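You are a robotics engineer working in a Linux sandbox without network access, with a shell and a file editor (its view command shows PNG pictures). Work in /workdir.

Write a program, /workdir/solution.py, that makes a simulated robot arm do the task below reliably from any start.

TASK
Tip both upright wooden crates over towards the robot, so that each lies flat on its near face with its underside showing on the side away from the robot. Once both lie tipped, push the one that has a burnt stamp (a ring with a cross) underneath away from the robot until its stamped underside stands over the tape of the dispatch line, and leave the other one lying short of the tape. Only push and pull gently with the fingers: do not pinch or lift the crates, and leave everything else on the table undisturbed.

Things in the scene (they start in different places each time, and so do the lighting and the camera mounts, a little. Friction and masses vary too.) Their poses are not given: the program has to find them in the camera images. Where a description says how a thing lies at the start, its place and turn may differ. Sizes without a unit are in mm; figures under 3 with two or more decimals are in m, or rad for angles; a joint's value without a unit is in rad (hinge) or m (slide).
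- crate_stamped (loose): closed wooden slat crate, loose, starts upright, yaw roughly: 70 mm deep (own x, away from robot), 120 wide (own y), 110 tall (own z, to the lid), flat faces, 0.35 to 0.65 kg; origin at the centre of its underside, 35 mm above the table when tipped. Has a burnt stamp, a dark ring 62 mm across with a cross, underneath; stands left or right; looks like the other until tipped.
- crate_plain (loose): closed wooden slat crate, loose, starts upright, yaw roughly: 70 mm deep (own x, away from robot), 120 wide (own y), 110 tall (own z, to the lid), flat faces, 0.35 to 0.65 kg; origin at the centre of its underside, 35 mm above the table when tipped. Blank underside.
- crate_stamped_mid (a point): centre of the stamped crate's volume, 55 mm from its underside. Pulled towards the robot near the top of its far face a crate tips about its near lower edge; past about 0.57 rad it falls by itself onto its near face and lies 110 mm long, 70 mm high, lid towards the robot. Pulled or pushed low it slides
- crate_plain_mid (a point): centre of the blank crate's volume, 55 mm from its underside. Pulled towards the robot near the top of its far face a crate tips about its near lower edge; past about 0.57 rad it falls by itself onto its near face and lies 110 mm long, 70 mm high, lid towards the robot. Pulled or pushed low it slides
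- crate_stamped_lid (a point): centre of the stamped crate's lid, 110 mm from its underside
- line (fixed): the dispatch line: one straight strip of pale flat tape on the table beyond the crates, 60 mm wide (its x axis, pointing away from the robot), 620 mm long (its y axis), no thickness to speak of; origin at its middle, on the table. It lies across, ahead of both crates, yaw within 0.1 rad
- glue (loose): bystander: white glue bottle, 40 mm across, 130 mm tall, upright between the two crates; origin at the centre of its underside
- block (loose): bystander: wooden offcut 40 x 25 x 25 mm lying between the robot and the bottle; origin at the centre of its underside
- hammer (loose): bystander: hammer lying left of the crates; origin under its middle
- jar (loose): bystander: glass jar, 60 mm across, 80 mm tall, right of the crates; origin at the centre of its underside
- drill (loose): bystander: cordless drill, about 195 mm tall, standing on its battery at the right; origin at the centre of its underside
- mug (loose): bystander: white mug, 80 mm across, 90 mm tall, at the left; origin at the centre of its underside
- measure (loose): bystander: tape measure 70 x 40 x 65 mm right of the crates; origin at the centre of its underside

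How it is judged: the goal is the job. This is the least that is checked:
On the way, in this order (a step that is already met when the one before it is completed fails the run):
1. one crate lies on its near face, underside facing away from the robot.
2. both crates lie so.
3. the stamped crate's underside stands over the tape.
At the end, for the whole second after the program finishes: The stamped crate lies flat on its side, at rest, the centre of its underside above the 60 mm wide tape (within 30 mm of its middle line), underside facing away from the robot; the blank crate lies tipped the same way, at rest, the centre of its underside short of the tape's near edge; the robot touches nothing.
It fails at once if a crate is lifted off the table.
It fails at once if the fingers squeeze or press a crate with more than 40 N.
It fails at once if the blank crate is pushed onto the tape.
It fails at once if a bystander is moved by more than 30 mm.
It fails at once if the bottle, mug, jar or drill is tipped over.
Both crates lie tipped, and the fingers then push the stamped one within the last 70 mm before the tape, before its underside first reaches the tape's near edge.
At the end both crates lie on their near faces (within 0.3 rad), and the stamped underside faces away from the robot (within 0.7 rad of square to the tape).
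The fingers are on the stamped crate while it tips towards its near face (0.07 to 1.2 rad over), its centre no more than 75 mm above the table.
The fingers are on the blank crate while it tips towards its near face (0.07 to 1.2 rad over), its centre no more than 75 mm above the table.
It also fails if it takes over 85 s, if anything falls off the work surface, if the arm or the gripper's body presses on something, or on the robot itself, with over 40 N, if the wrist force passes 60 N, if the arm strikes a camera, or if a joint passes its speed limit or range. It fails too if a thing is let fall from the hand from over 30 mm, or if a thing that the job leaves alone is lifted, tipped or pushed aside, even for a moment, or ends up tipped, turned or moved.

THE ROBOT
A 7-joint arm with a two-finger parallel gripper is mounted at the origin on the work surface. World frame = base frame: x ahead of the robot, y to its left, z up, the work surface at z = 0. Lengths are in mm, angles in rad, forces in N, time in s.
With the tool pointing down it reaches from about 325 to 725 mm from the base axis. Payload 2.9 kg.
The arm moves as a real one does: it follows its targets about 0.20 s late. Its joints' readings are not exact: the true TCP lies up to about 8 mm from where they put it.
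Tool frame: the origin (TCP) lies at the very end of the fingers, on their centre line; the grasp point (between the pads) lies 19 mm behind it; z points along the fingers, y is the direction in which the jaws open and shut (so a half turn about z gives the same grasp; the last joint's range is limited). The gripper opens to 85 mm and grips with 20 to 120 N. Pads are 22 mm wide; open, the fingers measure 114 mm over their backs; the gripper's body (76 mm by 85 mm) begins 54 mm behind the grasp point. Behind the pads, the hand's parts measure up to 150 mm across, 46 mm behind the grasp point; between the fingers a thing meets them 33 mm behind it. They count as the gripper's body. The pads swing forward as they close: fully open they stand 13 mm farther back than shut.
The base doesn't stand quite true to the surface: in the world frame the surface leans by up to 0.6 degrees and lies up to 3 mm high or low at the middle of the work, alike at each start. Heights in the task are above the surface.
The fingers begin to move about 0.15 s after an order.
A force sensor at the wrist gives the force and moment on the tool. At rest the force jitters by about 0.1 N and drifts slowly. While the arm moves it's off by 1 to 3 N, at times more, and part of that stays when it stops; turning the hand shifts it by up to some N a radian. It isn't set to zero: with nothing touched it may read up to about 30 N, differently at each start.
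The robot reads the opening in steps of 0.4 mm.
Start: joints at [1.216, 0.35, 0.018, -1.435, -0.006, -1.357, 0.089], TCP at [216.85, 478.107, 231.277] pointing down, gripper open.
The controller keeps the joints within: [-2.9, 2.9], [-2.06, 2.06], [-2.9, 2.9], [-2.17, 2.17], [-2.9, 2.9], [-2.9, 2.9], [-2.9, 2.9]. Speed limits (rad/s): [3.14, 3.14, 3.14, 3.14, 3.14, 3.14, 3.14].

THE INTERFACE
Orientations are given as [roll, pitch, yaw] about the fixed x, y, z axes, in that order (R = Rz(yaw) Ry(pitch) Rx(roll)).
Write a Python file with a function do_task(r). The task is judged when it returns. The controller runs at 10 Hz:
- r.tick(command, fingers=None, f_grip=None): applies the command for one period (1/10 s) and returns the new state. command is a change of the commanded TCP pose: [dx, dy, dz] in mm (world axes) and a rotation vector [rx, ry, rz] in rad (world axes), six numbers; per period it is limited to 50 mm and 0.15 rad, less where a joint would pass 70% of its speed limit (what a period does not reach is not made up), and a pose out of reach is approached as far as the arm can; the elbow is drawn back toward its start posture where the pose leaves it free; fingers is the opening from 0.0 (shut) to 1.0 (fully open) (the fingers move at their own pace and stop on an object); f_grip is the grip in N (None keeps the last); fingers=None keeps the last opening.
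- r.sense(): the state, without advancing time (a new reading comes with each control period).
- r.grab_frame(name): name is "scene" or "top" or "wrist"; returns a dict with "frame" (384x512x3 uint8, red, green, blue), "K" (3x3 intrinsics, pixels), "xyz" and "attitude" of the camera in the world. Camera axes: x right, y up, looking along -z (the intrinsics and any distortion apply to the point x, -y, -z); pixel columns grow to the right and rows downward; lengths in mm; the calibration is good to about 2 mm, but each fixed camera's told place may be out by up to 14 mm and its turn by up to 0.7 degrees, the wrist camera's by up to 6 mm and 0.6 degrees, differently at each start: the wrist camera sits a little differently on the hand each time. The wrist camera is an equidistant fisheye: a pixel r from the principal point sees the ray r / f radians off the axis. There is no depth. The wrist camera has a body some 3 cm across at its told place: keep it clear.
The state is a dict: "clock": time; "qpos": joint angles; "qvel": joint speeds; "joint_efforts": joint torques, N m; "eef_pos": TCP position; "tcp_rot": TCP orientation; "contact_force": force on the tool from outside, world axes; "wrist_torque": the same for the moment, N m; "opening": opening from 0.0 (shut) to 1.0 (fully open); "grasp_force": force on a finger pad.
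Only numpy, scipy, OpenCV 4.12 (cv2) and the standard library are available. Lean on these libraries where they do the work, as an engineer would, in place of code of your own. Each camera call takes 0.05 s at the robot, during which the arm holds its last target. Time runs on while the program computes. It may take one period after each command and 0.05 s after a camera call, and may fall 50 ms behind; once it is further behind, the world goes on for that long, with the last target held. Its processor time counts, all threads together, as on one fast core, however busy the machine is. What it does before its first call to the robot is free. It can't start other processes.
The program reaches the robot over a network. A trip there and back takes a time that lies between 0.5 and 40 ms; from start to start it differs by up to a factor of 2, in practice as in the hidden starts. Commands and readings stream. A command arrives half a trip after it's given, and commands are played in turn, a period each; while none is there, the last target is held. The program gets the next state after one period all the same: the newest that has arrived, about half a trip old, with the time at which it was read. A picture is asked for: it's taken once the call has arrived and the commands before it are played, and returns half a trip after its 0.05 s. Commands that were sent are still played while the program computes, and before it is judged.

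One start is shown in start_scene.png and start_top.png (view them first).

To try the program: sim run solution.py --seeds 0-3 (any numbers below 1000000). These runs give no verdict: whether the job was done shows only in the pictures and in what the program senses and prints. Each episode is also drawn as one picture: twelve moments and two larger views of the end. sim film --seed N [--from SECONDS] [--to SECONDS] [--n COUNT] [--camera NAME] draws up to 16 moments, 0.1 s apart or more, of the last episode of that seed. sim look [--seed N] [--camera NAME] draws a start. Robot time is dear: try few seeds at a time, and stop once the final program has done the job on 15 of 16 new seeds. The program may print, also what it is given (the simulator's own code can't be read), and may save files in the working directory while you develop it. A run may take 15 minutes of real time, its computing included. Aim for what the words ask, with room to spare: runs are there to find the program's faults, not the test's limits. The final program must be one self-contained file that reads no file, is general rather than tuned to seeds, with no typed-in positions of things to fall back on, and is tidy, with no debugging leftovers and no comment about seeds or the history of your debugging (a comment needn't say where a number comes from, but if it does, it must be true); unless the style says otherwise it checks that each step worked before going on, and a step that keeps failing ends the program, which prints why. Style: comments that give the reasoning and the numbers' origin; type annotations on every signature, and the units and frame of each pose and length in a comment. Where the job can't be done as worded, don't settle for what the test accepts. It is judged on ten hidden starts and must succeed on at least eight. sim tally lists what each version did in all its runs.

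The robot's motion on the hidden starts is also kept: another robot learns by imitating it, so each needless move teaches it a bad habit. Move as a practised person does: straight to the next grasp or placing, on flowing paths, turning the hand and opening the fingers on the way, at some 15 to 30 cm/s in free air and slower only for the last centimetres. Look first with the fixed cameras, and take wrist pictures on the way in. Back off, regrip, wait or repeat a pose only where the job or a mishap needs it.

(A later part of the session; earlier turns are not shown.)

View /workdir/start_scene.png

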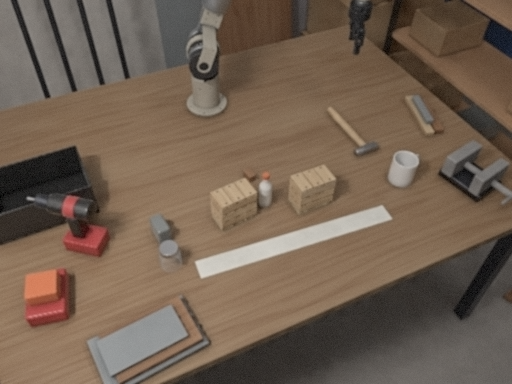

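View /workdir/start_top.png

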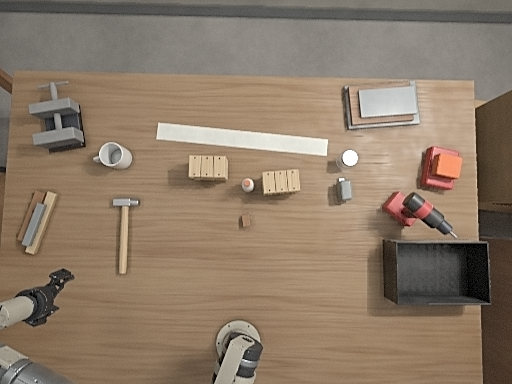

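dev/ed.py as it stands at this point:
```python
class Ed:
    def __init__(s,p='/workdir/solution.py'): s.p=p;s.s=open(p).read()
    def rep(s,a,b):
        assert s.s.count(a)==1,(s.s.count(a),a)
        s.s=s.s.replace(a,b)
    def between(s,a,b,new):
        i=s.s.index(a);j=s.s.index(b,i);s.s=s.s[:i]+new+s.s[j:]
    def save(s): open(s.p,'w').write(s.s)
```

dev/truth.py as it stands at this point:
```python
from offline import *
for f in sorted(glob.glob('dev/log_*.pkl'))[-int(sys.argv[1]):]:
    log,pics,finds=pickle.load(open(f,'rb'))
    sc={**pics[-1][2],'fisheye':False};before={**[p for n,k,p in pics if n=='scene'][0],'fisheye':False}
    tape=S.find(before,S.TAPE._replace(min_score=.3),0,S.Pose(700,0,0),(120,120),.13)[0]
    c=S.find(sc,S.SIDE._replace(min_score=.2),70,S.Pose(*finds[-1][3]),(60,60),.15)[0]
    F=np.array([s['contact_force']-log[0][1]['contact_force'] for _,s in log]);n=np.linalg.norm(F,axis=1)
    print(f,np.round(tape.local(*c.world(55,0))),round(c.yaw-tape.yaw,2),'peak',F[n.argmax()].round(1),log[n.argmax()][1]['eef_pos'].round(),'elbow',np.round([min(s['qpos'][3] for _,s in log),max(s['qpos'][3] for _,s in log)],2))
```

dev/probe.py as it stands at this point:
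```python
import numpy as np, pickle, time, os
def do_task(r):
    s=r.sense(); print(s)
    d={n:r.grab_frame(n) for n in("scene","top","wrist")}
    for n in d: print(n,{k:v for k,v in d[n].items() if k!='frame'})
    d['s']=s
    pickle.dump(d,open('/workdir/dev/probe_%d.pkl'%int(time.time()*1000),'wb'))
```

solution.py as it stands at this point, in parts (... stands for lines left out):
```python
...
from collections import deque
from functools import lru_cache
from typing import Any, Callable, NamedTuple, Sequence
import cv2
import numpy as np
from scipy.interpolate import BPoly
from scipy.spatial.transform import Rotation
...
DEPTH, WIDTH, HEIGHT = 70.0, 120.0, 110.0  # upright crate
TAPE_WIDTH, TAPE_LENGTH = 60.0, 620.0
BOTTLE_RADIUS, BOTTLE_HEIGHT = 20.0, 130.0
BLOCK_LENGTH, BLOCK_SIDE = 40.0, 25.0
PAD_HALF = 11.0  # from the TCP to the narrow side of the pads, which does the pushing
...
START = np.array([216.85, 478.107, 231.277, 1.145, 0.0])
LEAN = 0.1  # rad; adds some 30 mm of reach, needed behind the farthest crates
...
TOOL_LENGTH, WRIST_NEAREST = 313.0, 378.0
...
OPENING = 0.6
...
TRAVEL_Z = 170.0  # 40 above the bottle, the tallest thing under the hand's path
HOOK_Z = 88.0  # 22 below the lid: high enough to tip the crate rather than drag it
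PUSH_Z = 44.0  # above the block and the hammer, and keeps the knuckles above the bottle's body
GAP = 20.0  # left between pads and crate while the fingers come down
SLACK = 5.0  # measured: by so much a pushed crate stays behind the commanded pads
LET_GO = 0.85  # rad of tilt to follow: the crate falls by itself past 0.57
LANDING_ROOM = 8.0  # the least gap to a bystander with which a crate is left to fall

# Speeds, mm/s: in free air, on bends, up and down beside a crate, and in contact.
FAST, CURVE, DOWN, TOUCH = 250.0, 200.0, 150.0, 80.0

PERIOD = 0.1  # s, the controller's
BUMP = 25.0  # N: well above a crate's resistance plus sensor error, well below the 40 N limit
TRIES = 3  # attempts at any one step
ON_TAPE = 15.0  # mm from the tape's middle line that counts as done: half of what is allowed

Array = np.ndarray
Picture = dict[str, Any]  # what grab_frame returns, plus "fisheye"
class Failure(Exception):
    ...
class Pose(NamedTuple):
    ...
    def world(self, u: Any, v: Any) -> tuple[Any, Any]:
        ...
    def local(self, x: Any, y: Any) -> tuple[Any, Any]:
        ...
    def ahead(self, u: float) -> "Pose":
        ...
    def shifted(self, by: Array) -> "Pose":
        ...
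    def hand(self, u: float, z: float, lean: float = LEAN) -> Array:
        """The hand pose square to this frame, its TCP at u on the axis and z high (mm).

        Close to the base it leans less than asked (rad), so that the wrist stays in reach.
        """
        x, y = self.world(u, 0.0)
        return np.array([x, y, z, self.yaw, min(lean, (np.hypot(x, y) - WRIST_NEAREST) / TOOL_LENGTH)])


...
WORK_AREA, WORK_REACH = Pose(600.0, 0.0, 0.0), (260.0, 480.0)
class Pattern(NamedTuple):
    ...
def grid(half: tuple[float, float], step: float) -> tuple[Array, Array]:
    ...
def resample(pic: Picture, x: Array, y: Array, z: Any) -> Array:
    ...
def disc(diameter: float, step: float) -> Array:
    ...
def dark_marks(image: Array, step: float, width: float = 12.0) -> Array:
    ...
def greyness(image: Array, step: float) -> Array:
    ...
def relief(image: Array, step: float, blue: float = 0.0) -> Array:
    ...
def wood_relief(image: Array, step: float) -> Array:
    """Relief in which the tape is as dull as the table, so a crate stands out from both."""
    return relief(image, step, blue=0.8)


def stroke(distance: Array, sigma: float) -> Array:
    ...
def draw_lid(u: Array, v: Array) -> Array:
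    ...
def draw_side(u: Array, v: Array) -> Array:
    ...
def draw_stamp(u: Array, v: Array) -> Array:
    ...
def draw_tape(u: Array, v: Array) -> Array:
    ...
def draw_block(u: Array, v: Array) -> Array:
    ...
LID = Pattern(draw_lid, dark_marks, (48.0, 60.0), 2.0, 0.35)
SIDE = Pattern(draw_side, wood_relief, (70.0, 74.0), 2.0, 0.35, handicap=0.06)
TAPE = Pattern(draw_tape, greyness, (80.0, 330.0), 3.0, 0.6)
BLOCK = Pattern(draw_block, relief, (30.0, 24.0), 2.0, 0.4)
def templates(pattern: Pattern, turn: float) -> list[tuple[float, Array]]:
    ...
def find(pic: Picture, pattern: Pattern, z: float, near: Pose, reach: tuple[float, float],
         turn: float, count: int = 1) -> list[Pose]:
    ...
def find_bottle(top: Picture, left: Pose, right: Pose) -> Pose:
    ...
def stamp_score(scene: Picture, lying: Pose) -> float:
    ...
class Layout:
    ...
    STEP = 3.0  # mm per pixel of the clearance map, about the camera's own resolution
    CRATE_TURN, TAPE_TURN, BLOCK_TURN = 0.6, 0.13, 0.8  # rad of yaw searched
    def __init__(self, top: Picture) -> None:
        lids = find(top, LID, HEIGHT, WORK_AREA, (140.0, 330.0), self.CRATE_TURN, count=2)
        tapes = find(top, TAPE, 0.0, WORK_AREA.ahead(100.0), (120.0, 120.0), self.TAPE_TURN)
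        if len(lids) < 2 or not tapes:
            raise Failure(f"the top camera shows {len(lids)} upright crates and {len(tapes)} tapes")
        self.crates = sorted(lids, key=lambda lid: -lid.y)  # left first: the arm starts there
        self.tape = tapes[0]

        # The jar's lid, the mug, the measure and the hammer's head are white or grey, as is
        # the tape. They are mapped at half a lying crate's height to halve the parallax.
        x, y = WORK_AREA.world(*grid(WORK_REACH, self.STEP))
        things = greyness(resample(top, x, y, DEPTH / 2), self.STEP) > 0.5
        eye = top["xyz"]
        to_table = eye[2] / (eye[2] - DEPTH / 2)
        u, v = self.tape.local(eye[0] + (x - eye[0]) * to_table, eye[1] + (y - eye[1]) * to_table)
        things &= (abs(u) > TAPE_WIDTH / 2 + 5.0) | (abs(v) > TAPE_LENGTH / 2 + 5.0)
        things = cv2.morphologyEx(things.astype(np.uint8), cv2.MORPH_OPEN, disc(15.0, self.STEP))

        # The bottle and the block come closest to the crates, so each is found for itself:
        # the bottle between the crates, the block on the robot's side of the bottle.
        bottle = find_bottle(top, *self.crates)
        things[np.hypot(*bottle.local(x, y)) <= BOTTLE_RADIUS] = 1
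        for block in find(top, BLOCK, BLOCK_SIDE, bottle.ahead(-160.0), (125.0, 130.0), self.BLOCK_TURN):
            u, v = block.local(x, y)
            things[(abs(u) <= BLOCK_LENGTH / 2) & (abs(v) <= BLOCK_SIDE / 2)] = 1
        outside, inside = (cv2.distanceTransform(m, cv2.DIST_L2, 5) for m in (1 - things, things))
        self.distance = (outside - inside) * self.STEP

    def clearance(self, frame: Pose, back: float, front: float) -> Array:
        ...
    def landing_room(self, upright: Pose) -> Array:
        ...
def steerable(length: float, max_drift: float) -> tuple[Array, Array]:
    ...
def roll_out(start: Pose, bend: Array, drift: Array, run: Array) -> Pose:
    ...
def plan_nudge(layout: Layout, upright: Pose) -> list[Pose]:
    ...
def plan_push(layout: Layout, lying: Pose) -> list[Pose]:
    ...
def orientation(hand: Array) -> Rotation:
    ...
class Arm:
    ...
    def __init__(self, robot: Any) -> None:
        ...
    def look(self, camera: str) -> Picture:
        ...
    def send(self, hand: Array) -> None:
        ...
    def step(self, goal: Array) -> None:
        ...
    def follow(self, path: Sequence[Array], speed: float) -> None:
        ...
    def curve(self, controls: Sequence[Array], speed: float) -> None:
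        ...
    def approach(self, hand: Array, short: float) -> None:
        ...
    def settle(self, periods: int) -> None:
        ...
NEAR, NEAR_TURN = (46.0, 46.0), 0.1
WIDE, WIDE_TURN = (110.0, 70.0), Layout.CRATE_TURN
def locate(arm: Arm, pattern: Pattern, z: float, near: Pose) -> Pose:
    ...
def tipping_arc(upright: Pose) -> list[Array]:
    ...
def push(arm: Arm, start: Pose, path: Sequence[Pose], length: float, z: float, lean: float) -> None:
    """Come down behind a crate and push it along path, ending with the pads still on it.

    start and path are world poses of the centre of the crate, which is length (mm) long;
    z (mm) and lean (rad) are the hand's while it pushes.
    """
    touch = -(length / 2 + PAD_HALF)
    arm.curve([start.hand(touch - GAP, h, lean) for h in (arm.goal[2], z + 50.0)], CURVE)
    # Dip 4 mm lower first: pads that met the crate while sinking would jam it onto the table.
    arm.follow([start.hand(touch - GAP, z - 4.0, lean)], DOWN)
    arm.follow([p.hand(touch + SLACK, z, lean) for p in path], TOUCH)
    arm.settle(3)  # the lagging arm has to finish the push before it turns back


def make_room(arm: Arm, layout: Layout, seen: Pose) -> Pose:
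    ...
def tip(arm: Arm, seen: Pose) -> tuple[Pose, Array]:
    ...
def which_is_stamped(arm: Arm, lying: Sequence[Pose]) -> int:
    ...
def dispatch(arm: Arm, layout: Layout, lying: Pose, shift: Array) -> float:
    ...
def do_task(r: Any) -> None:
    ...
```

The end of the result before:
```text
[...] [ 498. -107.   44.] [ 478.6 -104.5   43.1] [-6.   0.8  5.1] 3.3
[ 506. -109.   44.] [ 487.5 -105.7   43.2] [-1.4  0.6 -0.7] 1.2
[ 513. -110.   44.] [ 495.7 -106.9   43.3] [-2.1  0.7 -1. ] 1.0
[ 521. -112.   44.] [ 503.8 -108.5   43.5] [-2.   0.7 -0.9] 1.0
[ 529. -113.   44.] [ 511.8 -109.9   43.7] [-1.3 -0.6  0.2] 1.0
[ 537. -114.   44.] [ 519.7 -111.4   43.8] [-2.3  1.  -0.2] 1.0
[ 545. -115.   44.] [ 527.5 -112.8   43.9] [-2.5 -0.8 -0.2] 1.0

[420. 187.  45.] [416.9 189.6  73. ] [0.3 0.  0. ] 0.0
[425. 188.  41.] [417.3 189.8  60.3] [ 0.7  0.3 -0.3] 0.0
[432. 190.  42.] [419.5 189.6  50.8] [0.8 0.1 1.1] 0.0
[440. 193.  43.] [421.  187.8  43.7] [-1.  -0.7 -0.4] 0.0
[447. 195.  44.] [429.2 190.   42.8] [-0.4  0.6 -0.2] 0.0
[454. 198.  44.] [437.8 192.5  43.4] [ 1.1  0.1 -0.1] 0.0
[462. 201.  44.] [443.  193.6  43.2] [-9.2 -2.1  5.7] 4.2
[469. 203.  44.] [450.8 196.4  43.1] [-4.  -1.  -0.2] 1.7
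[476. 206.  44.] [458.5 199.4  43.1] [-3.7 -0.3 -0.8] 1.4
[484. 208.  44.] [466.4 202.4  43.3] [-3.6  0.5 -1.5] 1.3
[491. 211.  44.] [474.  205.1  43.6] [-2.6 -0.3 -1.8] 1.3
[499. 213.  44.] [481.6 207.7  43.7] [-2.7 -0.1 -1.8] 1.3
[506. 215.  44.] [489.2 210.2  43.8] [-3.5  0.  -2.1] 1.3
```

```bash
cd /workdir; python3 - <<'E'
import sys;sys.path.insert(0,'dev')
from ed import Ed
e=Ed()
e.rep('''    return relief(image, step, blue=0.8)
''','''    # The black fingers may hide part of the crate; blank them, but not the thin dark gaps.
    black = (image[..., 0] < 70).astype(np.uint8)
    fingers = cv2.dilate(cv2.morphologyEx(black, cv2.MORPH_OPEN, disc(10.0, step)), disc(14.0, step))
    return relief(image, step, blue=0.8) * (fingers == 0)
''')
e.rep("    # Dip 4 mm lower first: pads that met the crate while sinking would jam it onto the table.","    # Aiming 4 mm low makes the lagging arm level out before the pads meet the crate.")
e.rep("    arm.follow([p.hand(touch + SLACK, z, lean) for p in path], TOUCH)","    hands = [p.hand(touch + SLACK, z, lean) for p in path]\n    arm.follow(hands[:1], MEET)\n    arm.follow(hands[1:], TOUCH)")
e.rep("up and down beside a crate, and in contact.\nFAST, CURVE, DOWN, TOUCH = 250.0, 200.0, 150.0, 80.0","up and down beside a crate, in contact, making contact.\nFAST, CURVE, DOWN, TOUCH, MEET = 250.0, 200.0, 150.0, 90.0, 50.0")
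e.save()
E
awk 'length>100{print FILENAME": "FNR": "length}' solution.py; cat -n solution.py | sed -n '1,75p;195,290p;395,600p'
```

```text
solution.py: 96: 103
solution.py: 170: 101
solution.py: 304: 105
solution.py: 525: 107
solution.py: 547: 101
     1	"""Tip two crates towards the robot, then push the stamped one onto the dispatch tape.
     2	
     3	The top camera gives the layout, the wrist camera corrects each crate's pose on the way in
     4	and checks each step, and the scene camera, which faces the undersides, finds the stamp.
     5	A crate tips or slides under 2 to 4 N, no more than the wrist sensor is off by in motion,
     6	so contacts are placed by vision and the force only guards against collisions.
     7	
     8	Units are mm, rad, s and N. "World" is the base frame. A Pose is a frame on the table;
     9	(u, v) are coordinates in such a frame, u away from the robot and v to the left.
    10	"""
    11	from collections import deque
    12	from functools import lru_cache
    13	from typing import Any, Callable, NamedTuple, Sequence
    14	
    15	import cv2
    16	import numpy as np
    17	from scipy.interpolate import BPoly
    18	from scipy.spatial.transform import Rotation
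    19	
    20	cv2.setNumThreads(1)  # all threads' time counts, and the images are small
    21	
    22	# Sizes from the task description, mm.
    23	DEPTH, WIDTH, HEIGHT = 70.0, 120.0, 110.0  # upright crate
    24	TAPE_WIDTH, TAPE_LENGTH = 60.0, 620.0
    25	BOTTLE_RADIUS, BOTTLE_HEIGHT = 20.0, 130.0
    26	BLOCK_LENGTH, BLOCK_SIDE = 40.0, 25.0
    27	PAD_HALF = 11.0  # from the TCP to the narrow side of the pads, which does the pushing
    28	
    29	# A hand pose is [x, y, z, yaw, lean]: the TCP in the world (mm), the heading of the hand
    30	# (rad), and how far the fingers point ahead of straight down along that heading (rad).
    31	# The start pose is the robot's documented one; its yaw follows from the start joints.
    32	START = np.array([216.85, 478.107, 231.277, 1.145, 0.0])
    33	LEAN = 0.1  # rad; adds some 30 mm of reach, needed behind the farthest crates
    34	# From logged joint angles: the wrist lies 313 mm behind the TCP, and with the hand low the
    35	# elbow's limit keeps it at least 367 mm from the base axis.
    36	TOOL_LENGTH, WRIST_NEAREST = 313.0, 378.0
    37	# The fingers stand side by side, 51 mm apart, on one face of the crate. They cannot pinch
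    38	# it that way, and two contacts keep it from slewing.
    39	OPENING = 0.6
    40	
    41	# TCP heights above the table and gaps, mm. Aim and height are each good to about 10 mm.
    42	TRAVEL_Z = 170.0  # 40 above the bottle, the tallest thing under the hand's path
    43	HOOK_Z = 88.0  # 22 below the lid: high enough to tip the crate rather than drag it
    44	PUSH_Z = 44.0  # above the block and the hammer, and keeps the knuckles above the bottle's body
    45	GAP = 20.0  # left between pads and crate while the fingers come down
    46	SLACK = 5.0  # measured: by so much a pushed crate stays behind the commanded pads
    47	LET_GO = 0.85  # rad of tilt to follow: the crate falls by itself past 0.57
    48	LANDING_ROOM = 8.0  # the least gap to a bystander with which a crate is left to fall
    49	
    50	# Speeds, mm/s: in free air, on bends, up and down beside a crate, in contact, making contact.
    51	FAST, CURVE, DOWN, TOUCH, MEET = 250.0, 200.0, 150.0, 90.0, 50.0
    52	
    53	PERIOD = 0.1  # s, the controller's
    54	BUMP = 25.0  # N: well above a crate's resistance plus sensor error, well below the 40 N limit
    55	TRIES = 3  # attempts at any one step
    56	ON_TAPE = 15.0  # mm from the tape's middle line that counts as done: half of what is allowed
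    57	
    58	Array = np.ndarray
    59	Picture = dict[str, Any]  # what grab_frame returns, plus "fisheye"
    60	
    61	
    62	class Failure(Exception):
    63	    """A step cannot be completed; the message says why."""
    64	
    65	
    66	class Pose(NamedTuple):
    67	    """A frame on the table: origin x, y in the world (mm) and heading of its u axis (rad)."""
    68	
    69	    x: float
    70	    y: float
    71	    yaw: float
    72	
    73	    def world(self, u: Any, v: Any) -> tuple[Any, Any]:
    74	        """World x, y (mm) of the point or points u, v (mm) of this frame."""
    75	        c, s = np.cos(self.yaw), np.sin(self.yaw)
   195	    return np.clip(level - cv2.GaussianBlur(level, (0, 0), 2.5), -0.25, 0.25)  # as relief() does
   196	
   197	
   198	def draw_stamp(u: Array, v: Array) -> Array:
   199	    """The burnt ring and cross about their centre."""
   200	    radius = np.hypot(u, v)
   201	    cross = stroke(np.minimum(abs(u), abs(v)), 3.5) * (radius < 27.5)
   202	    return np.maximum(stroke(radius - 27.5, 3.5), cross)
   203	
   204	
   205	def draw_tape(u: Array, v: Array) -> Array:
   206	    """The tape about its middle, with edges 4 mm soft."""
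   207	    inside = np.minimum(TAPE_WIDTH / 2 - abs(u), TAPE_LENGTH / 2 - abs(v))
   208	    return np.clip(0.5 + inside / 4.0, 0.0, 1.0)
   209	
   210	
   211	def draw_block(u: Array, v: Array) -> Array:
   212	    """The block about its centre. It has the table's colour, but a rim of shade outlines it."""
   213	    inside = np.minimum(BLOCK_LENGTH / 2 - abs(u), BLOCK_SIDE / 2 - abs(v))
   214	    return inside * stroke(inside, 3.5)
   215	
   216	
   217	LID = Pattern(draw_lid, dark_marks, (48.0, 60.0), 2.0, 0.35)
   218	SIDE = Pattern(draw_side, wood_relief, (70.0, 74.0), 2.0, 0.35, handicap=0.06)
   219	TAPE = Pattern(draw_tape, greyness, (80.0, 330.0), 3.0, 0.6)
   220	BLOCK = Pattern(draw_block, relief, (30.0, 24.0), 2.0, 0.4)
   221	
   222	
   223	@lru_cache(maxsize=None)
   224	def templates(pattern: Pattern, turn: float) -> list[tuple[float, Array]]:
   225	    """The pattern drawn at yaws within +-turn (rad), a pixel apart at its ends."""
   226	    u, v = grid(pattern.half, pattern.step)
   227	    n = int(np.ceil(turn * max(pattern.half) / pattern.step))
   228	    return [(yaw, pattern.draw(*Pose(0.0, 0.0, yaw).local(u, v)).astype(np.float32))
   229	            for yaw in np.linspace(-turn, turn, 2 * n + 1)]
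   230	
   231	
   232	def find(pic: Picture, pattern: Pattern, z: float, near: Pose, reach: tuple[float, float],
   233	         turn: float, count: int = 1) -> list[Pose]:
   234	    """World poses of up to count matches of the pattern lying level at height z (mm).
   235	
   236	    They are sought within reach (mm in u and v) and turn (rad) of the world pose near.
   237	    """
   238	    u, v = grid(np.add(pattern.half, reach), pattern.step)
   239	    image = pattern.feature(resample(pic, *near.world(u, v), z), pattern.step)
   240	    bank = templates(pattern, turn)
   241	    scores = np.array([cv2.matchTemplate(image, t, cv2.TM_CCOEFF_NORMED) for _, t in bank])
   242	    u, v = (np.indices(scores.shape[1:]).T - np.array(scores.shape[1:]) // 2).T * pattern.step
   243	    scores[:, abs(u) > 16.0] -= pattern.handicap
   244	    found = []
   245	    while len(found) < count and scores.max() >= pattern.min_score:
   246	        k, i, j = np.unravel_index(scores.argmax(), scores.shape)
   247	        found.append(Pose(*near.world(u[i, j], v[i, j]), near.yaw + bank[k][0]))
   248	        scores[:, np.hypot(u - u[i, j], v - v[i, j]) < WIDTH] = 0.0  # crates cannot overlap
   249	    return found
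   250	
   251	
   252	def find_bottle(top: Picture, left: Pose, right: Pose) -> Pose:
   253	    """World pose of the bottle between two crates: its orange cap is the reddest spot there."""
   254	    step = 2.0
   255	    middle = Pose(WORK_AREA.x, (left.y + right.y) / 2, 0.0)
   256	    x, y = middle.world(*grid((130.0, (left.y - right.y - WIDTH) / 2), step))
   257	    rgb = resample(top, x, y, BOTTLE_HEIGHT).astype(np.float32)
   258	    red = rgb[..., 0] - rgb[..., 1]
   259	    # A difference of Gaussians sized for the 20 mm cap against the white body around it.
   260	    spot = cv2.GaussianBlur(red, (0, 0), 5.0 / step) - cv2.GaussianBlur(red, (0, 0), 10.0 / step)
   261	    return Pose(x.flat[spot.argmax()], y.flat[spot.argmax()], 0.0)
   262	
   263	
   264	def stamp_score(scene: Picture, lying: Pose) -> float:
   265	    """Correlation of the stamp with the underside of the crate whose centre is at lying."""
   266	    # The scene camera's errors (14 mm, 0.7 degrees at 1.5 m) come to 32 mm, and to 50 mm
   267	    # upwards, where the face is foreshortened: search that far around the 62 mm ring.
   268	    step = 2.0
   269	    up, v = grid((34.0 + 50.0, 34.0 + 40.0), step)
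   270	    image = resample(scene, *lying.world(HEIGHT / 2, v), DEPTH / 2 + up)
   271	    stamp = draw_stamp(*grid((34.0, 34.0), step)).astype(np.float32)
   272	    marks = dark_marks(image, step, width=22.0)
   273	    return float(cv2.matchTemplate(marks, stamp, cv2.TM_CCOEFF_NORMED).max())
   274	
   275	
   276	class Layout:
   277	    """The table as the top camera sees it: world poses, all off by that camera's error."""
   278	
   279	    STEP = 3.0  # mm per pixel of the clearance map, about the camera's own resolution
   280	    CRATE_TURN, TAPE_TURN, BLOCK_TURN = 0.6, 0.13, 0.8  # rad of yaw searched
   281	
   282	    def __init__(self, top: Picture) -> None:
   283	        lids = find(top, LID, HEIGHT, WORK_AREA, (140.0, 330.0), self.CRATE_TURN, count=2)
   284	        tapes = find(top, TAPE, 0.0, WORK_AREA.ahead(100.0), (120.0, 120.0), self.TAPE_TURN)
   285	        if len(lids) < 2 or not tapes:
   286	            raise Failure(f"the top camera shows {len(lids)} upright crates and {len(tapes)} tapes")
   287	        self.crates = sorted(lids, key=lambda lid: -lid.y)  # left first: the arm starts there
   288	        self.tape = tapes[0]
   289	
   290	        # The jar's lid, the mug, the measure and the hammer's head are white or grey, as is
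   395	
   396	    def __init__(self, robot: Any) -> None:
   397	        self.robot = robot
   398	        self.state = robot.sense()
   399	        self.zero_force = self.state["contact_force"]
   400	        self.goal = self.sent = START  # hand poses: last one asked for, last one commanded
   401	        # Averaging the last three goals ramps the speed over 0.3 s and rounds corners.
   402	        self.recent = deque([START] * 3, maxlen=3)
   403	
   404	    def look(self, camera: str) -> Picture:
   405	        """A picture from the named camera."""
   406	        pic = {**self.robot.grab_frame(camera), "fisheye": camera == "wrist"}
   407	        if camera == "wrist":  # finer than the patterns' 2 mm: blur it so thin gaps do not alias
   408	            pic["frame"] = cv2.GaussianBlur(pic["frame"], (0, 0), 1.2)
   409	        return pic
   410	
   411	    def send(self, hand: Array) -> None:
   412	        """Command this hand pose for one period."""
   413	        turn = (orientation(hand) * orientation(self.sent).inv()).as_rotvec()
   414	        self.state = self.robot.tick(np.r_[hand[:3] - self.sent[:3], turn], OPENING)
   415	        self.sent = hand
   416	
   417	    def step(self, goal: Array) -> None:
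   418	        """Head for this hand pose for one period; give way and stop on a collision."""
   419	        self.goal = goal
   420	        self.recent.append(goal)
   421	        self.send(np.mean(self.recent, axis=0))
   422	        force = self.state["contact_force"] - self.zero_force
   423	        size = np.linalg.norm(force)
   424	        if size > BUMP:
   425	            self.send(np.r_[self.state["eef_pos"] + 10.0 * force / size, self.sent[3:]])
   426	            raise Failure(f"the hand ran into something ({size:.0f} N)")
   427	
   428	    def follow(self, path: Sequence[Array], speed: float) -> None:
   429	        """Go through these hand poses at speed (mm/s), without stopping at the end."""
   430	        poses = np.array([self.goal, *path])
   431	        legs = np.diff(poses, axis=0)
   432	        # Turning is held to 1 rad/s, inside the controller's 0.15 rad per period.
   433	        times = np.maximum(np.linalg.norm(legs[:, :3], axis=1) / speed, abs(legs[:, 3]) / 1.0)
   434	        times = np.r_[0.0, np.cumsum(times)]
   435	        for t in np.linspace(0.0, times[-1], max(1, round(times[-1] / PERIOD)) + 1)[1:]:
   436	            self.step(np.array([np.interp(t, times, column) for column in poses.T]))
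   437	
   438	    def curve(self, controls: Sequence[Array], speed: float) -> None:
   439	        """Follow the Bezier curve from here with these control hand poses at speed (mm/s)."""
   440	        bezier = BPoly(np.array([self.goal, *controls])[:, None, :], [0.0, 1.0])
   441	        self.follow(bezier(np.linspace(0.0, 1.0, 25)[1:]), speed)
   442	
   443	    def approach(self, hand: Array, short: float) -> None:
   444	        """Head straight for a hand pose until short (mm) of it, leaving room to curve on."""
   445	        left = np.linalg.norm(hand[:3] - self.goal[:3])
   446	        if left > short:
   447	            self.follow([hand + (self.goal - hand) * short / left], FAST)
   448	
   449	    def settle(self, periods: int) -> None:
   450	        """Keep the goal for some periods, to let the lagging arm catch up."""
   451	        for _ in range(periods):
   452	            self.step(self.goal)
   453	
   454	
   455	# ---------------------------------------------------------------------------- the job
   456	
   457	# Searched around a crate's expected pose, mm and rad: in passing, and at rest after a miss.
   458	NEAR, NEAR_TURN = (46.0, 46.0), 0.1
   459	WIDE, WIDE_TURN = (110.0, 70.0), Layout.CRATE_TURN
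   460	
   461	
   462	def locate(arm: Arm, pattern: Pattern, z: float, near: Pose) -> Pose:
   463	    """World pose of a crate face at height z (mm), from a wrist picture taken in passing.
   464	
   465	    Only if that fails does the arm come to rest, to search farther around near (world).
   466	    """
   467	    found = find(arm.look("wrist"), pattern, z, near, NEAR, NEAR_TURN)
   468	    if not found:
   469	        arm.settle(5)
   470	        found = find(arm.look("wrist"), pattern, z, near, WIDE, WIDE_TURN)
   471	    if not found:
   472	        raise Failure(f"the wrist camera finds no crate near x={near.x:.0f}, y={near.y:.0f} mm")
   473	    return found[0]
   474	
   475	
   476	def tipping_arc(upright: Pose) -> list[Array]:
   477	    """Hand poses that carry the touched spot on the far face round the near lower edge.
   478	
   479	    Rising with the spot, the pads' friction helps to tip the crate. Pulling level, it would
   480	    hold the far side down and drag the crate along.
   481	    """
   482	    return [upright.hand(-DEPTH / 2 + DEPTH * np.cos(a) - HOOK_Z * np.sin(a) + PAD_HALF,
   483	                         DEPTH * np.sin(a) + HOOK_Z * np.cos(a))
   484	            for a in np.linspace(0.0, LET_GO, 12)]
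   485	
   486	
   487	def push(arm: Arm, start: Pose, path: Sequence[Pose], length: float, z: float, lean: float) -> None:
   488	    """Come down behind a crate and push it along path, ending with the pads still on it.
   489	
   490	    start and path are world poses of the centre of the crate, which is length (mm) long;
   491	    z (mm) and lean (rad) are the hand's while it pushes.
   492	    """
   493	    touch = -(length / 2 + PAD_HALF)
   494	    arm.curve([start.hand(touch - GAP, h, lean) for h in (arm.goal[2], z + 50.0)], CURVE)
   495	    # Aiming 4 mm low makes the lagging arm level out before the pads meet the crate.
   496	    arm.follow([start.hand(touch - GAP, z - 4.0, lean)], DOWN)
   497	    hands = [p.hand(touch + SLACK, z, lean) for p in path]
   498	    arm.follow(hands[:1], MEET)
   499	    arm.follow(hands[1:], TOUCH)
   500	    arm.settle(3)  # the lagging arm has to finish the push before it turns back
   501	
   502	
   503	def make_room(arm: Arm, layout: Layout, seen: Pose) -> Pose:
   504	    """Turn the upright crate aside if it would fall on a bystander; return where it stands.
   505	
   506	    Both poses are as the top camera sees them.
   507	    """
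   508	    # Low on the near face the crate slides. Leaning 0.3 rad at 50 mm up keeps the gripper's
   509	    # body, which starts 73 mm behind the TCP, above the lid.
   510	    back, z, lean = -(DEPTH / 2 + PAD_HALF + GAP), 50.0, 0.3
   511	    upright, shift = seen, None
   512	    for _ in range(TRIES):
   513	        if layout.landing_room(seen) >= LANDING_ROOM:
   514	            return seen
   515	        path = plan_nudge(layout, seen)
   516	        if len(path) == 1:  # no push would help
   517	            break
   518	        if shift is None:
   519	            arm.approach(seen.hand(back, TRAVEL_Z, lean), short=15.0)
   520	            upright = locate(arm, LID, HEIGHT, seen)
   521	            shift = np.subtract(upright[:2], seen[:2])
   522	        path = [p.shifted(shift) for p in path]
   523	        push(arm, upright, path, DEPTH, z, lean)
   524	        end = path[-1]
   525	        arm.curve([end.hand(back, z, lean), end.hand(back, HEIGHT, lean), end.hand(back, TRAVEL_Z)], CURVE)
   526	        upright = locate(arm, LID, HEIGHT, end)
   527	        seen = upright.shifted(-shift)
   528	    if layout.landing_room(seen) <= 0.0:
   529	        raise Failure("a crate cannot be tipped without falling on a bystander")
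   530	    return seen
   531	
   532	
   533	def tip(arm: Arm, seen: Pose) -> tuple[Pose, Array]:
   534	    """Tip the crate that stands at seen in the top camera's view.
   535	
   536	    Returns the world pose of the lying crate's centre, and the shift [dx, dy] (mm) from the
   537	    top camera's positions around there to the arm's.
   538	    """
   539	    behind = DEPTH / 2 + PAD_HALF + GAP
   540	    upright, shift = seen, None
   541	    for _ in range(TRIES):
   542	        over = upright.hand(10.0, TRAVEL_Z)  # on the way here the fingers do not hide the lid
   543	        arm.approach(over, short=25.0)
   544	        upright = locate(arm, LID, HEIGHT, upright)
   545	        if shift is None:
   546	            shift = np.subtract(upright[:2], seen[:2])
   547	        arm.curve([over, upright.hand(behind, TRAVEL_Z), upright.hand(behind, HEIGHT + 20.0)], CURVE)
   548	        arm.follow([upright.hand(behind, HOOK_Z)], DOWN)
   549	        arm.follow(tipping_arc(upright), TOUCH)
   550	
   551	        # The crate lands while the hand rises to clear the bottle.
   552	        arm.curve([upright.hand(-55.0, HEIGHT + 10.0), upright.hand(-55.0, TRAVEL_Z)], DOWN)
   553	        arm.settle(1)
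   554	        expected = upright.ahead(-(DEPTH + HEIGHT) / 2)
   555	        lying = find(arm.look("wrist"), SIDE, DEPTH, expected, NEAR, NEAR_TURN)
   556	        if lying:
   557	            return lying[0], shift
   558	
   559	        # It rocked back, slid or is half hidden: draw back until the fingers hide none of it.
   560	        arm.follow([upright.hand(-140.0, TRAVEL_Z)], FAST)
   561	        arm.settle(5)
   562	        standing = find(arm.look("wrist"), LID, HEIGHT, upright.ahead(-45.0), WIDE, WIDE_TURN)
   563	        if not standing:
   564	            return locate(arm, SIDE, DEPTH, expected), shift
   565	        upright = standing[0]
   566	        print("A crate did not tip.")
   567	    raise Failure(f"a crate still stands after {TRIES} pulls")
   568	
   569	
   570	def which_is_stamped(arm: Arm, lying: Sequence[Pose]) -> int:
   571	    """Index of the stamped one among the two lying crates (world poses of their centres)."""
   572	    for _ in range(TRIES):
   573	        scene = arm.look("scene")
   574	        scores = [stamp_score(scene, crate) for crate in lying]
   575	        if max(scores) > 0.5 and abs(scores[0] - scores[1]) > 0.15:
   576	            return int(np.argmax(scores))
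   577	        arm.settle(3)
   578	    raise Failure(f"neither underside clearly bears the stamp (scores {np.round(scores, 2)})")
   579	
   580	
   581	def dispatch(arm: Arm, layout: Layout, lying: Pose, shift: Array) -> float:
   582	    """Push the crate whose centre is at lying (world) onto the tape.
   583	
   584	    shift (mm) is as tip() gives it. Returns how far (mm) the underside's centre ends up
   585	    beyond the tape's middle line.
   586	    """
   587	    back = -(HEIGHT / 2 + PAD_HALF + GAP)
   588	    arm.approach(lying.hand(back, TRAVEL_Z), short=15.0)
   589	    lying = locate(arm, SIDE, DEPTH, lying)
   590	    for _ in range(TRIES):
   591	        path = [p.shifted(shift) for p in plan_push(layout, lying.shifted(-shift))]
   592	        push(arm, lying, path, HEIGHT, PUSH_Z, LEAN)
   593	
   594	        # Let go backwards, then rise until the wrist camera sees the whole crate.
   595	        arm.curve([path[-1].hand(back, PUSH_Z), path[-1].hand(back, HEIGHT)], DOWN)
   596	        arm.settle(4)
   597	        lying = locate(arm, SIDE, DEPTH, path[-1])
   598	        across, along = layout.tape.shifted(shift).local(*lying.world(HEIGHT / 2, 0.0))
   599	        if across > TAPE_WIDTH / 2 or abs(along) > TAPE_LENGTH / 2:
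   600	            raise Failure("the stamped crate has run past the tape")
```

```bash
cd /workdir; python3 - <<'E'
import sys;sys.path.insert(0,'dev')
from ed import Ed
e=Ed()
e.rep("        return np.array([x, y, z, self.yaw, min(lean, (np.hypot(x, y) - WRIST_NEAREST) / TOOL_LENGTH)])","        most = (np.hypot(x, y) - WRIST_NEAREST) / TOOL_LENGTH\n        return np.array([x, y, z, self.yaw, min(lean, most)])")
e.rep("    fingers = cv2.dilate(cv2.morphologyEx(black, cv2.MORPH_OPEN, disc(10.0, step)), disc(14.0, step))\n    return relief(image, step, blue=0.8) * (fingers == 0)","    fingers = cv2.morphologyEx(black, cv2.MORPH_OPEN, disc(10.0, step))\n    return relief(image, step, blue=0.8) * (cv2.dilate(fingers, disc(14.0, step)) == 0)")
e.rep("        for block in find(top, BLOCK, BLOCK_SIDE, bottle.ahead(-160.0), (125.0, 130.0), self.BLOCK_TURN):","        nearer = bottle.ahead(-160.0)\n        for block in find(top, BLOCK, BLOCK_SIDE, nearer, (125.0, 130.0), self.BLOCK_TURN):")
e.rep("end.hand(back, HEIGHT, lean), end.hand(back, TRAVEL_Z)], CURVE)","end.hand(back, HEIGHT, lean),\n                   end.hand(back, TRAVEL_Z)], CURVE)")
e.rep("        arm.curve([over, upright.hand(behind, TRAVEL_Z), upright.hand(behind, HEIGHT + 20.0)], CURVE)","        arm.curve([over, *(upright.hand(behind, z) for z in (TRAVEL_Z, HEIGHT + 20.0))], CURVE)")
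e.rep("at least 367 mm from the base axis.","at least 367 mm from the base axis; 378 leaves a margin.")
e.rep("    u, v = (np.indices(scores.shape[1:]).T - np.array(scores.shape[1:]) // 2).T * pattern.step\n","    rows, columns = np.indices(scores.shape[1:])\n    u, v = (rows - rows.mean()) * pattern.step, (columns - columns.mean()) * pattern.step\n")
e.rep("def push(arm: Arm, start: Pose, path: Sequence[Pose], length: float, z: float, lean: float) -> None:","def push(arm: Arm, start: Pose, path: Sequence[Pose], length: float,\n         z: float, lean: float) -> None:")
e.rep('''Turn the upright crate aside if it would fall on a bystander; return where it stands.

    Both poses are as the top camera sees them.''','''Turn the upright crate aside if it would fall on a bystander; return where it stands.

    Both seen and the result are world poses as the top camera sees them.''')
e.save()
E
cat > dev/faults.py <<'E'
import sys;sys.path[:0]=['/workdir','/workdir/dev']
import solution as S, logged
def do_task(r):
    n=dict(a=0,s=0,p=0);oa,of,op=S.tipping_arc,S.find,S.plan_push
    def arc(u):
        n['a']+=1;return oa(u)[:4]+[oa(u)[3]+[15,0,30,0,0]] if n['a']==1 else oa(u)
    def find(pic,pat,*a,**k):
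        if pat is S.SIDE and n['a']==3:
            n['s']+=1
            if n['s']==1: return []
        return of(pic,pat,*a,**k)
    def plan(l,c):
        n['p']+=1;return op(l,c)[:-3] if n['p']==1 else op(l,c)
    S.tipping_arc,S.find,S.plan_push=arc,find,plan
    logged.do_task(r)
E
sim run dev/faults.py --seeds 6; python3 dev/truth.py 1
```

```text
seed 6: ran (23.77 s, 0.28 s of it while the program computed)
  peaks (forces smoothed over 0.04 s; joint_speed as a share of its limit): {'wrist_N': 6.15, 'joint_speed': 0.25}
  printed:
    LID [[4.0, -6.0, 0.0]]
    SIDE []
    LID [[44.0, -0.0, 0.0]]
    A crate did not tip.
    LID [[0.0, 0.0, 0.0]]
    SIDE [[-4.0, 0.0, 0.0]]
    LID [[-4.0, -4.0, -0.03]]
    SIDE []
    LID []
    SIDE [[-4.0, 0.0, 0.02]]
    stamp 0.8
    stamp 0.37
    SIDE [[-2.0, 2.0, 0.0]]
    SIDE [[-0.0, -2.0, 0.0]]
    The stamped crate stopped 24 mm short.
    SIDE [[-0.0, 2.0, 0.0]]
    Done: the left crate bears the stamp; its underside is +0 mm from the tape's middle line.
    1799220999824
seed 6 drawn, picture: /workdir/pics/film_12_6.png
1 run
dev/log_1799220999824.pkl [  1. 157.] -0.0 peak [-5.8 -1.3  4.2] [580. 143.  43.] elbow [-1.79 -0.8 ]
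```

```bash
cd /workdir; sim run solution.py --seeds 100-103; sim run solution.py --seeds 104-107; sim tally | tail -2
cat > dev/ends.py <<'E'
import sys,glob,cv2,numpy as np
ims=[]
for s in sys.argv[1:]:
    f=sorted(glob.glob(f'pics/film_*_{s}.png'),key=lambda p:int(p.split('_')[1]))[-1];im=cv2.imread(f)
    a=cv2.resize(im[520:660,940:1160],(440,280),interpolation=cv2.INTER_CUBIC);b=cv2.resize(im[790:1000,700:1070],(493,280),interpolation=cv2.INTER_CUBIC)
    o=np.hstack([a,b]);cv2.putText(o,s,(3,20),0,.7,(0,0,255),2);ims.append(o)
cv2.imwrite('dev/a.png',np.vstack([np.hstack(ims[i:i+2]) for i in range(0,len(ims),2)]))
E
python3 dev/ends.py $(seq 100 107)
```

View /workdir/dev/a.png

```text
seed 100: ran (16.82 s, 0.28 s of it while the program computed)
  peaks (forces smoothed over 0.04 s; joint_speed as a share of its limit): {'wrist_N': 11.24, 'joint_speed': 0.43}
  printed:
    Done: the left crate bears the stamp; its underside is -4 mm from the tape's middle line.
seed 101: ran (15.33 s, 0.37 s of it while the program computed)
  peaks (forces smoothed over 0.04 s; joint_speed as a share of its limit): {'wrist_N': 5.15, 'joint_speed': 0.26}
  printed:
    Done: the right crate bears the stamp; its underside is -4 mm from the tape's middle line.
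seed 102: ran (14.82 s, 0.27 s of it while the program computed)
  peaks (forces smoothed over 0.04 s; joint_speed as a share of its limit): {'wrist_N': 5.55, 'joint_speed': 0.21}
  printed:
    Done: the right crate bears the stamp; its underside is -0 mm from the tape's middle line.
seed 103: ran (15.0 s, 0.35 s of it while the program computed)
  peaks (forces smoothed over 0.04 s; joint_speed as a share of its limit): {'wrist_N': 10.23, 'joint_speed': 0.24}
  printed:
    Done: the left crate bears the stamp; its underside is -4 mm from the tape's middle line.
seed 100 drawn, picture: /workdir/pics/film_16_100.png
seed 101 drawn, picture: /workdir/pics/film_16_101.png
seed 102 drawn, picture: /workdir/pics/film_16_102.png
seed 103 drawn, picture: /workdir/pics/film_16_103.png
4 run
seed 104: ran (16.7 s, 0.32 s of it while the program computed)
  peaks (forces smoothed over 0.04 s; joint_speed as a share of its limit): {'wrist_N': 6.82, 'joint_speed': 0.29}
  printed:
    Done: the left crate bears the stamp; its underside is -4 mm from the tape's middle line.
seed 105: ran (14.92 s, 0.28 s of it while the program computed)
  peaks (forces smoothed over 0.04 s; joint_speed as a share of its limit): {'wrist_N': 2.7, 'joint_speed': 0.27}
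  printed:
    Done: the right crate bears the stamp; its underside is +2 mm from the tape's middle line.
seed 106: ran (14.56 s, 0.31 s of it while the program computed)
  peaks (forces smoothed over 0.04 s; joint_speed as a share of its limit): {'wrist_N': 5.19, 'joint_speed': 0.24}
  printed:
    Done: the right crate bears the stamp; its underside is +2 mm from the tape's middle line.
seed 107: ran (15.98 s, 0.34 s of it while the program computed)
  peaks (forces smoothed over 0.04 s; joint_speed as a share of its limit): {'wrist_N': 3.68, 'joint_speed': 0.36}
  printed:
    Done: the right crate bears the stamp; its underside is +1 mm from the tape's middle line.
seed 104 drawn, picture: /workdir/pics/film_20_104.png
seed 105 drawn, picture: /workdir/pics/film_20_105.png
seed 106 drawn, picture: /workdir/pics/film_20_106.png
seed 107 drawn, picture: /workdir/pics/film_20_107.png
4 run
version 4, dev/faults.py: 1 runs, on seeds 6; peak wrist force 6 N, highest fall 2 mm, largest shift of a thing to be left alone 0 mm
version 5, solution.py as it stands: 8 runs, on seeds 100-107; peak wrist force 11 N, highest fall 3 mm, largest shift of a thing to be left alone 0 mm
```

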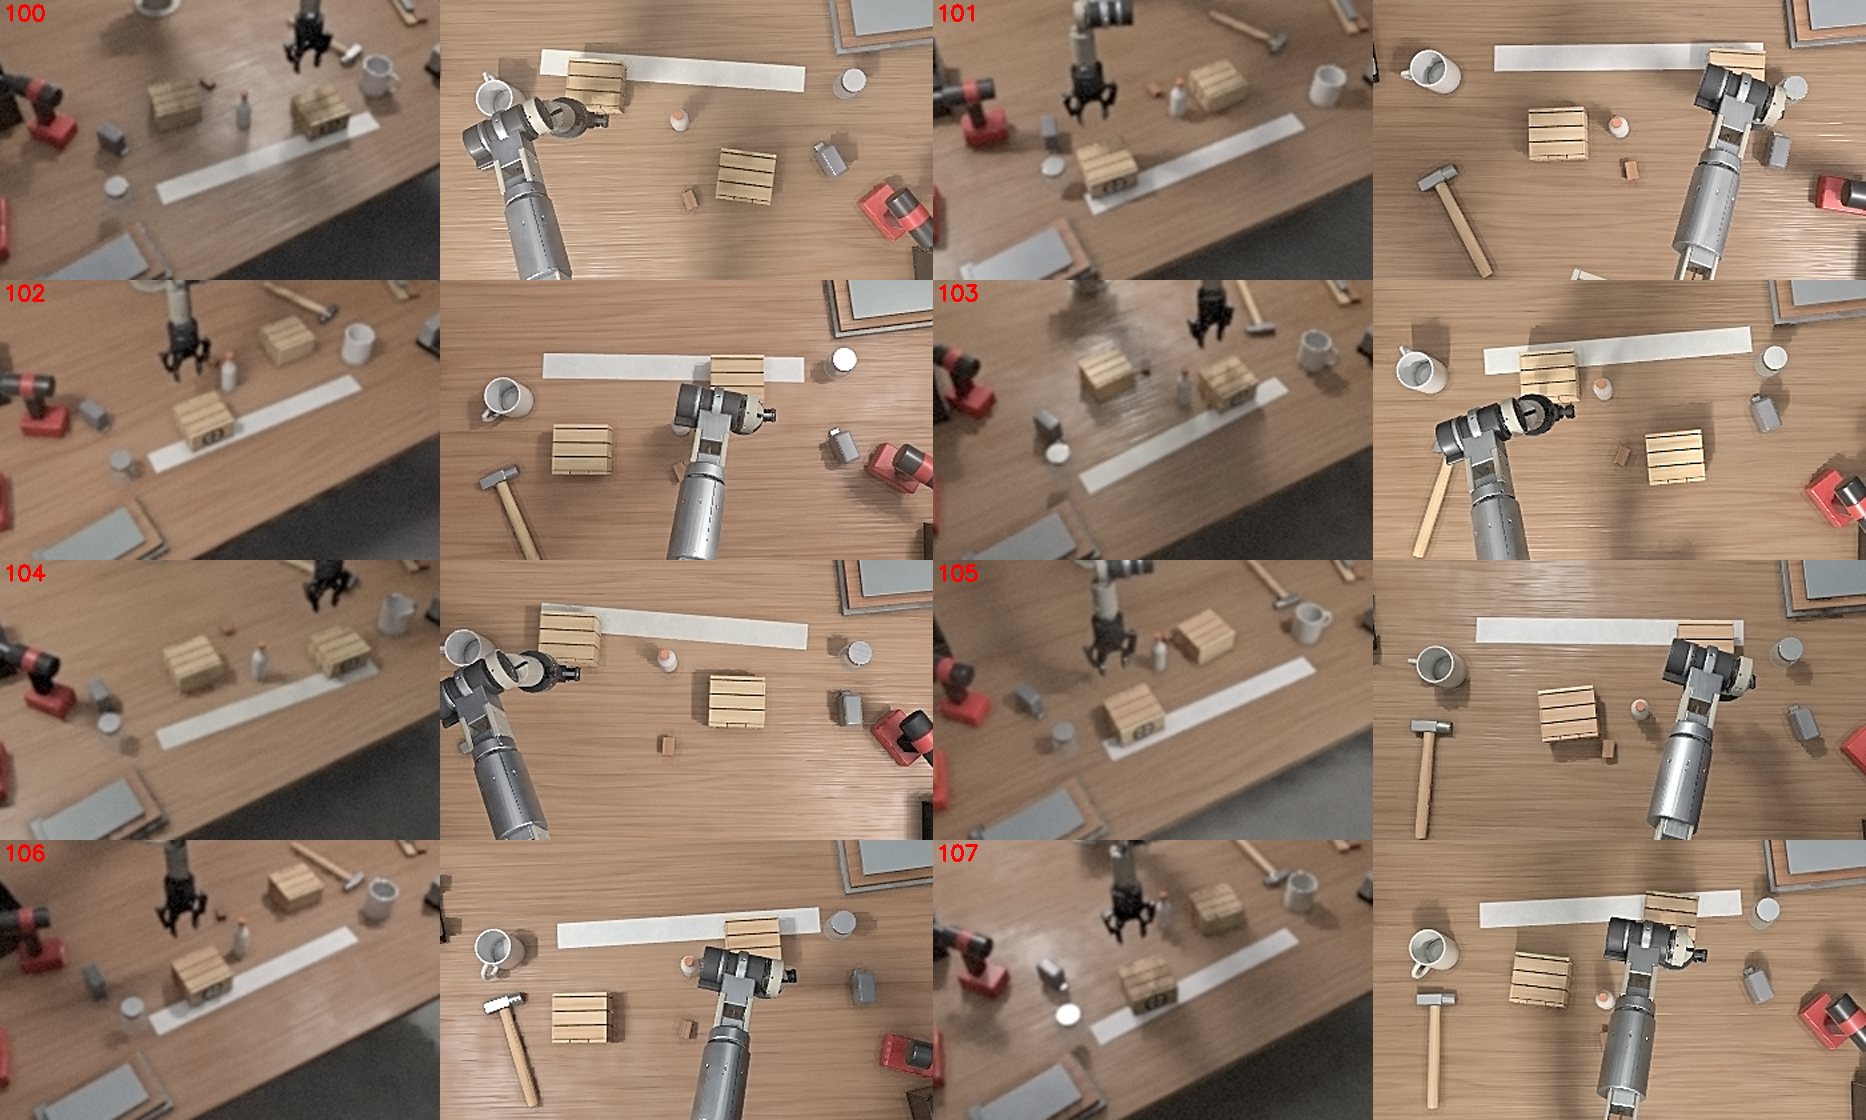

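```bash
cd /workdir; sim run solution.py --seeds 108-111 | grep -v drawn; sim run solution.py --seeds 112-115 | grep -v drawn; sim tally | tail -1; python3 dev/ends.py $(seq 108 115)
```

View /workdir/dev/a.png

```text
seed 108: ran (14.9 s, 0.35 s of it while the program computed)
  peaks (forces smoothed over 0.04 s; joint_speed as a share of its limit): {'wrist_N': 9.25, 'joint_speed': 0.38}
  printed:
    Done: the right crate bears the stamp; its underside is -4 mm from the tape's middle line.
seed 109: ran (16.65 s, 0.3 s of it while the program computed)
  peaks (forces smoothed over 0.04 s; joint_speed as a share of its limit): {'wrist_N': 4.34, 'joint_speed': 0.5}
  printed:
    Done: the left crate bears the stamp; its underside is +2 mm from the tape's middle line.
seed 110: ran (17.05 s, 0.31 s of it while the program computed)
  peaks (forces smoothed over 0.04 s; joint_speed as a share of its limit): {'wrist_N': 6.34, 'joint_speed': 0.54}
  printed:
    Done: the left crate bears the stamp; its underside is -2 mm from the tape's middle line.
seed 111: ran (15.74 s, 0.29 s of it while the program computed)
  peaks (forces smoothed over 0.04 s; joint_speed as a share of its limit): {'wrist_N': 4.97, 'joint_speed': 0.3}
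  printed:
    Done: the left crate bears the stamp; its underside is -2 mm from the tape's middle line.
4 run
seed 112: ran (16.41 s, 0.26 s of it while the program computed)
  peaks (forces smoothed over 0.04 s; joint_speed as a share of its limit): {'wrist_N': 5.53, 'joint_speed': 0.3}
  printed:
    Done: the left crate bears the stamp; its underside is +0 mm from the tape's middle line.
seed 113: ran (15.75 s, 0.28 s of it while the program computed)
  peaks (forces smoothed over 0.04 s; joint_speed as a share of its limit): {'wrist_N': 5.89, 'joint_speed': 0.35}
  printed:
    Done: the right crate bears the stamp; its underside is +6 mm from the tape's middle line.
seed 114: ran (16.4 s, 0.25 s of it while the program computed)
  peaks (forces smoothed over 0.04 s; joint_speed as a share of its limit): {'wrist_N': 4.52, 'joint_speed': 0.25}
  printed:
    Done: the left crate bears the stamp; its underside is -2 mm from the tape's middle line.
seed 115: ran (16.75 s, 0.28 s of it while the program computed)
  peaks (forces smoothed over 0.04 s; joint_speed as a share of its limit): {'wrist_N': 5.88, 'joint_speed': 0.32}
  printed:
    Done: the right crate bears the stamp; its underside is +2 mm from the tape's middle line.
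4 run
version 5, solution.py as it stands: 16 runs, on seeds 100-115; peak wrist force 11 N, highest fall 3 mm, largest shift of a thing to be left alone 0 mm
```

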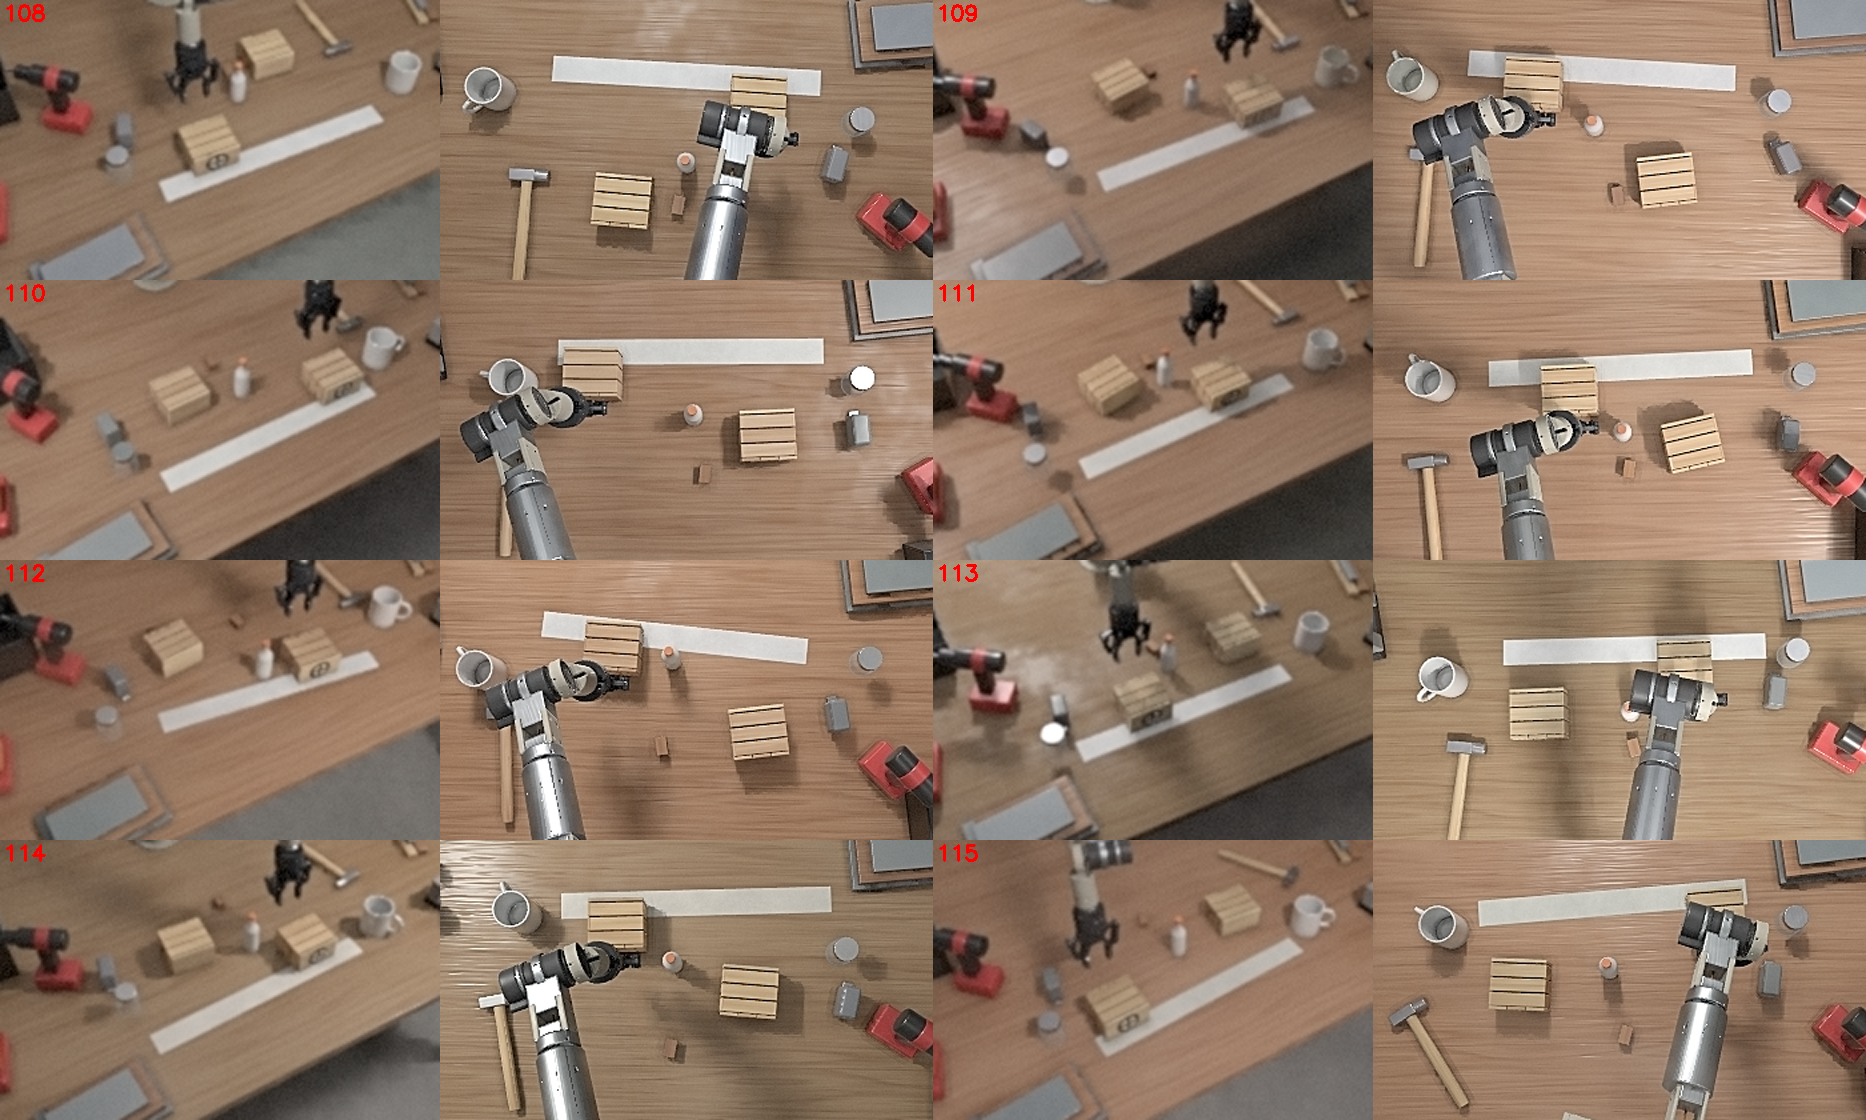

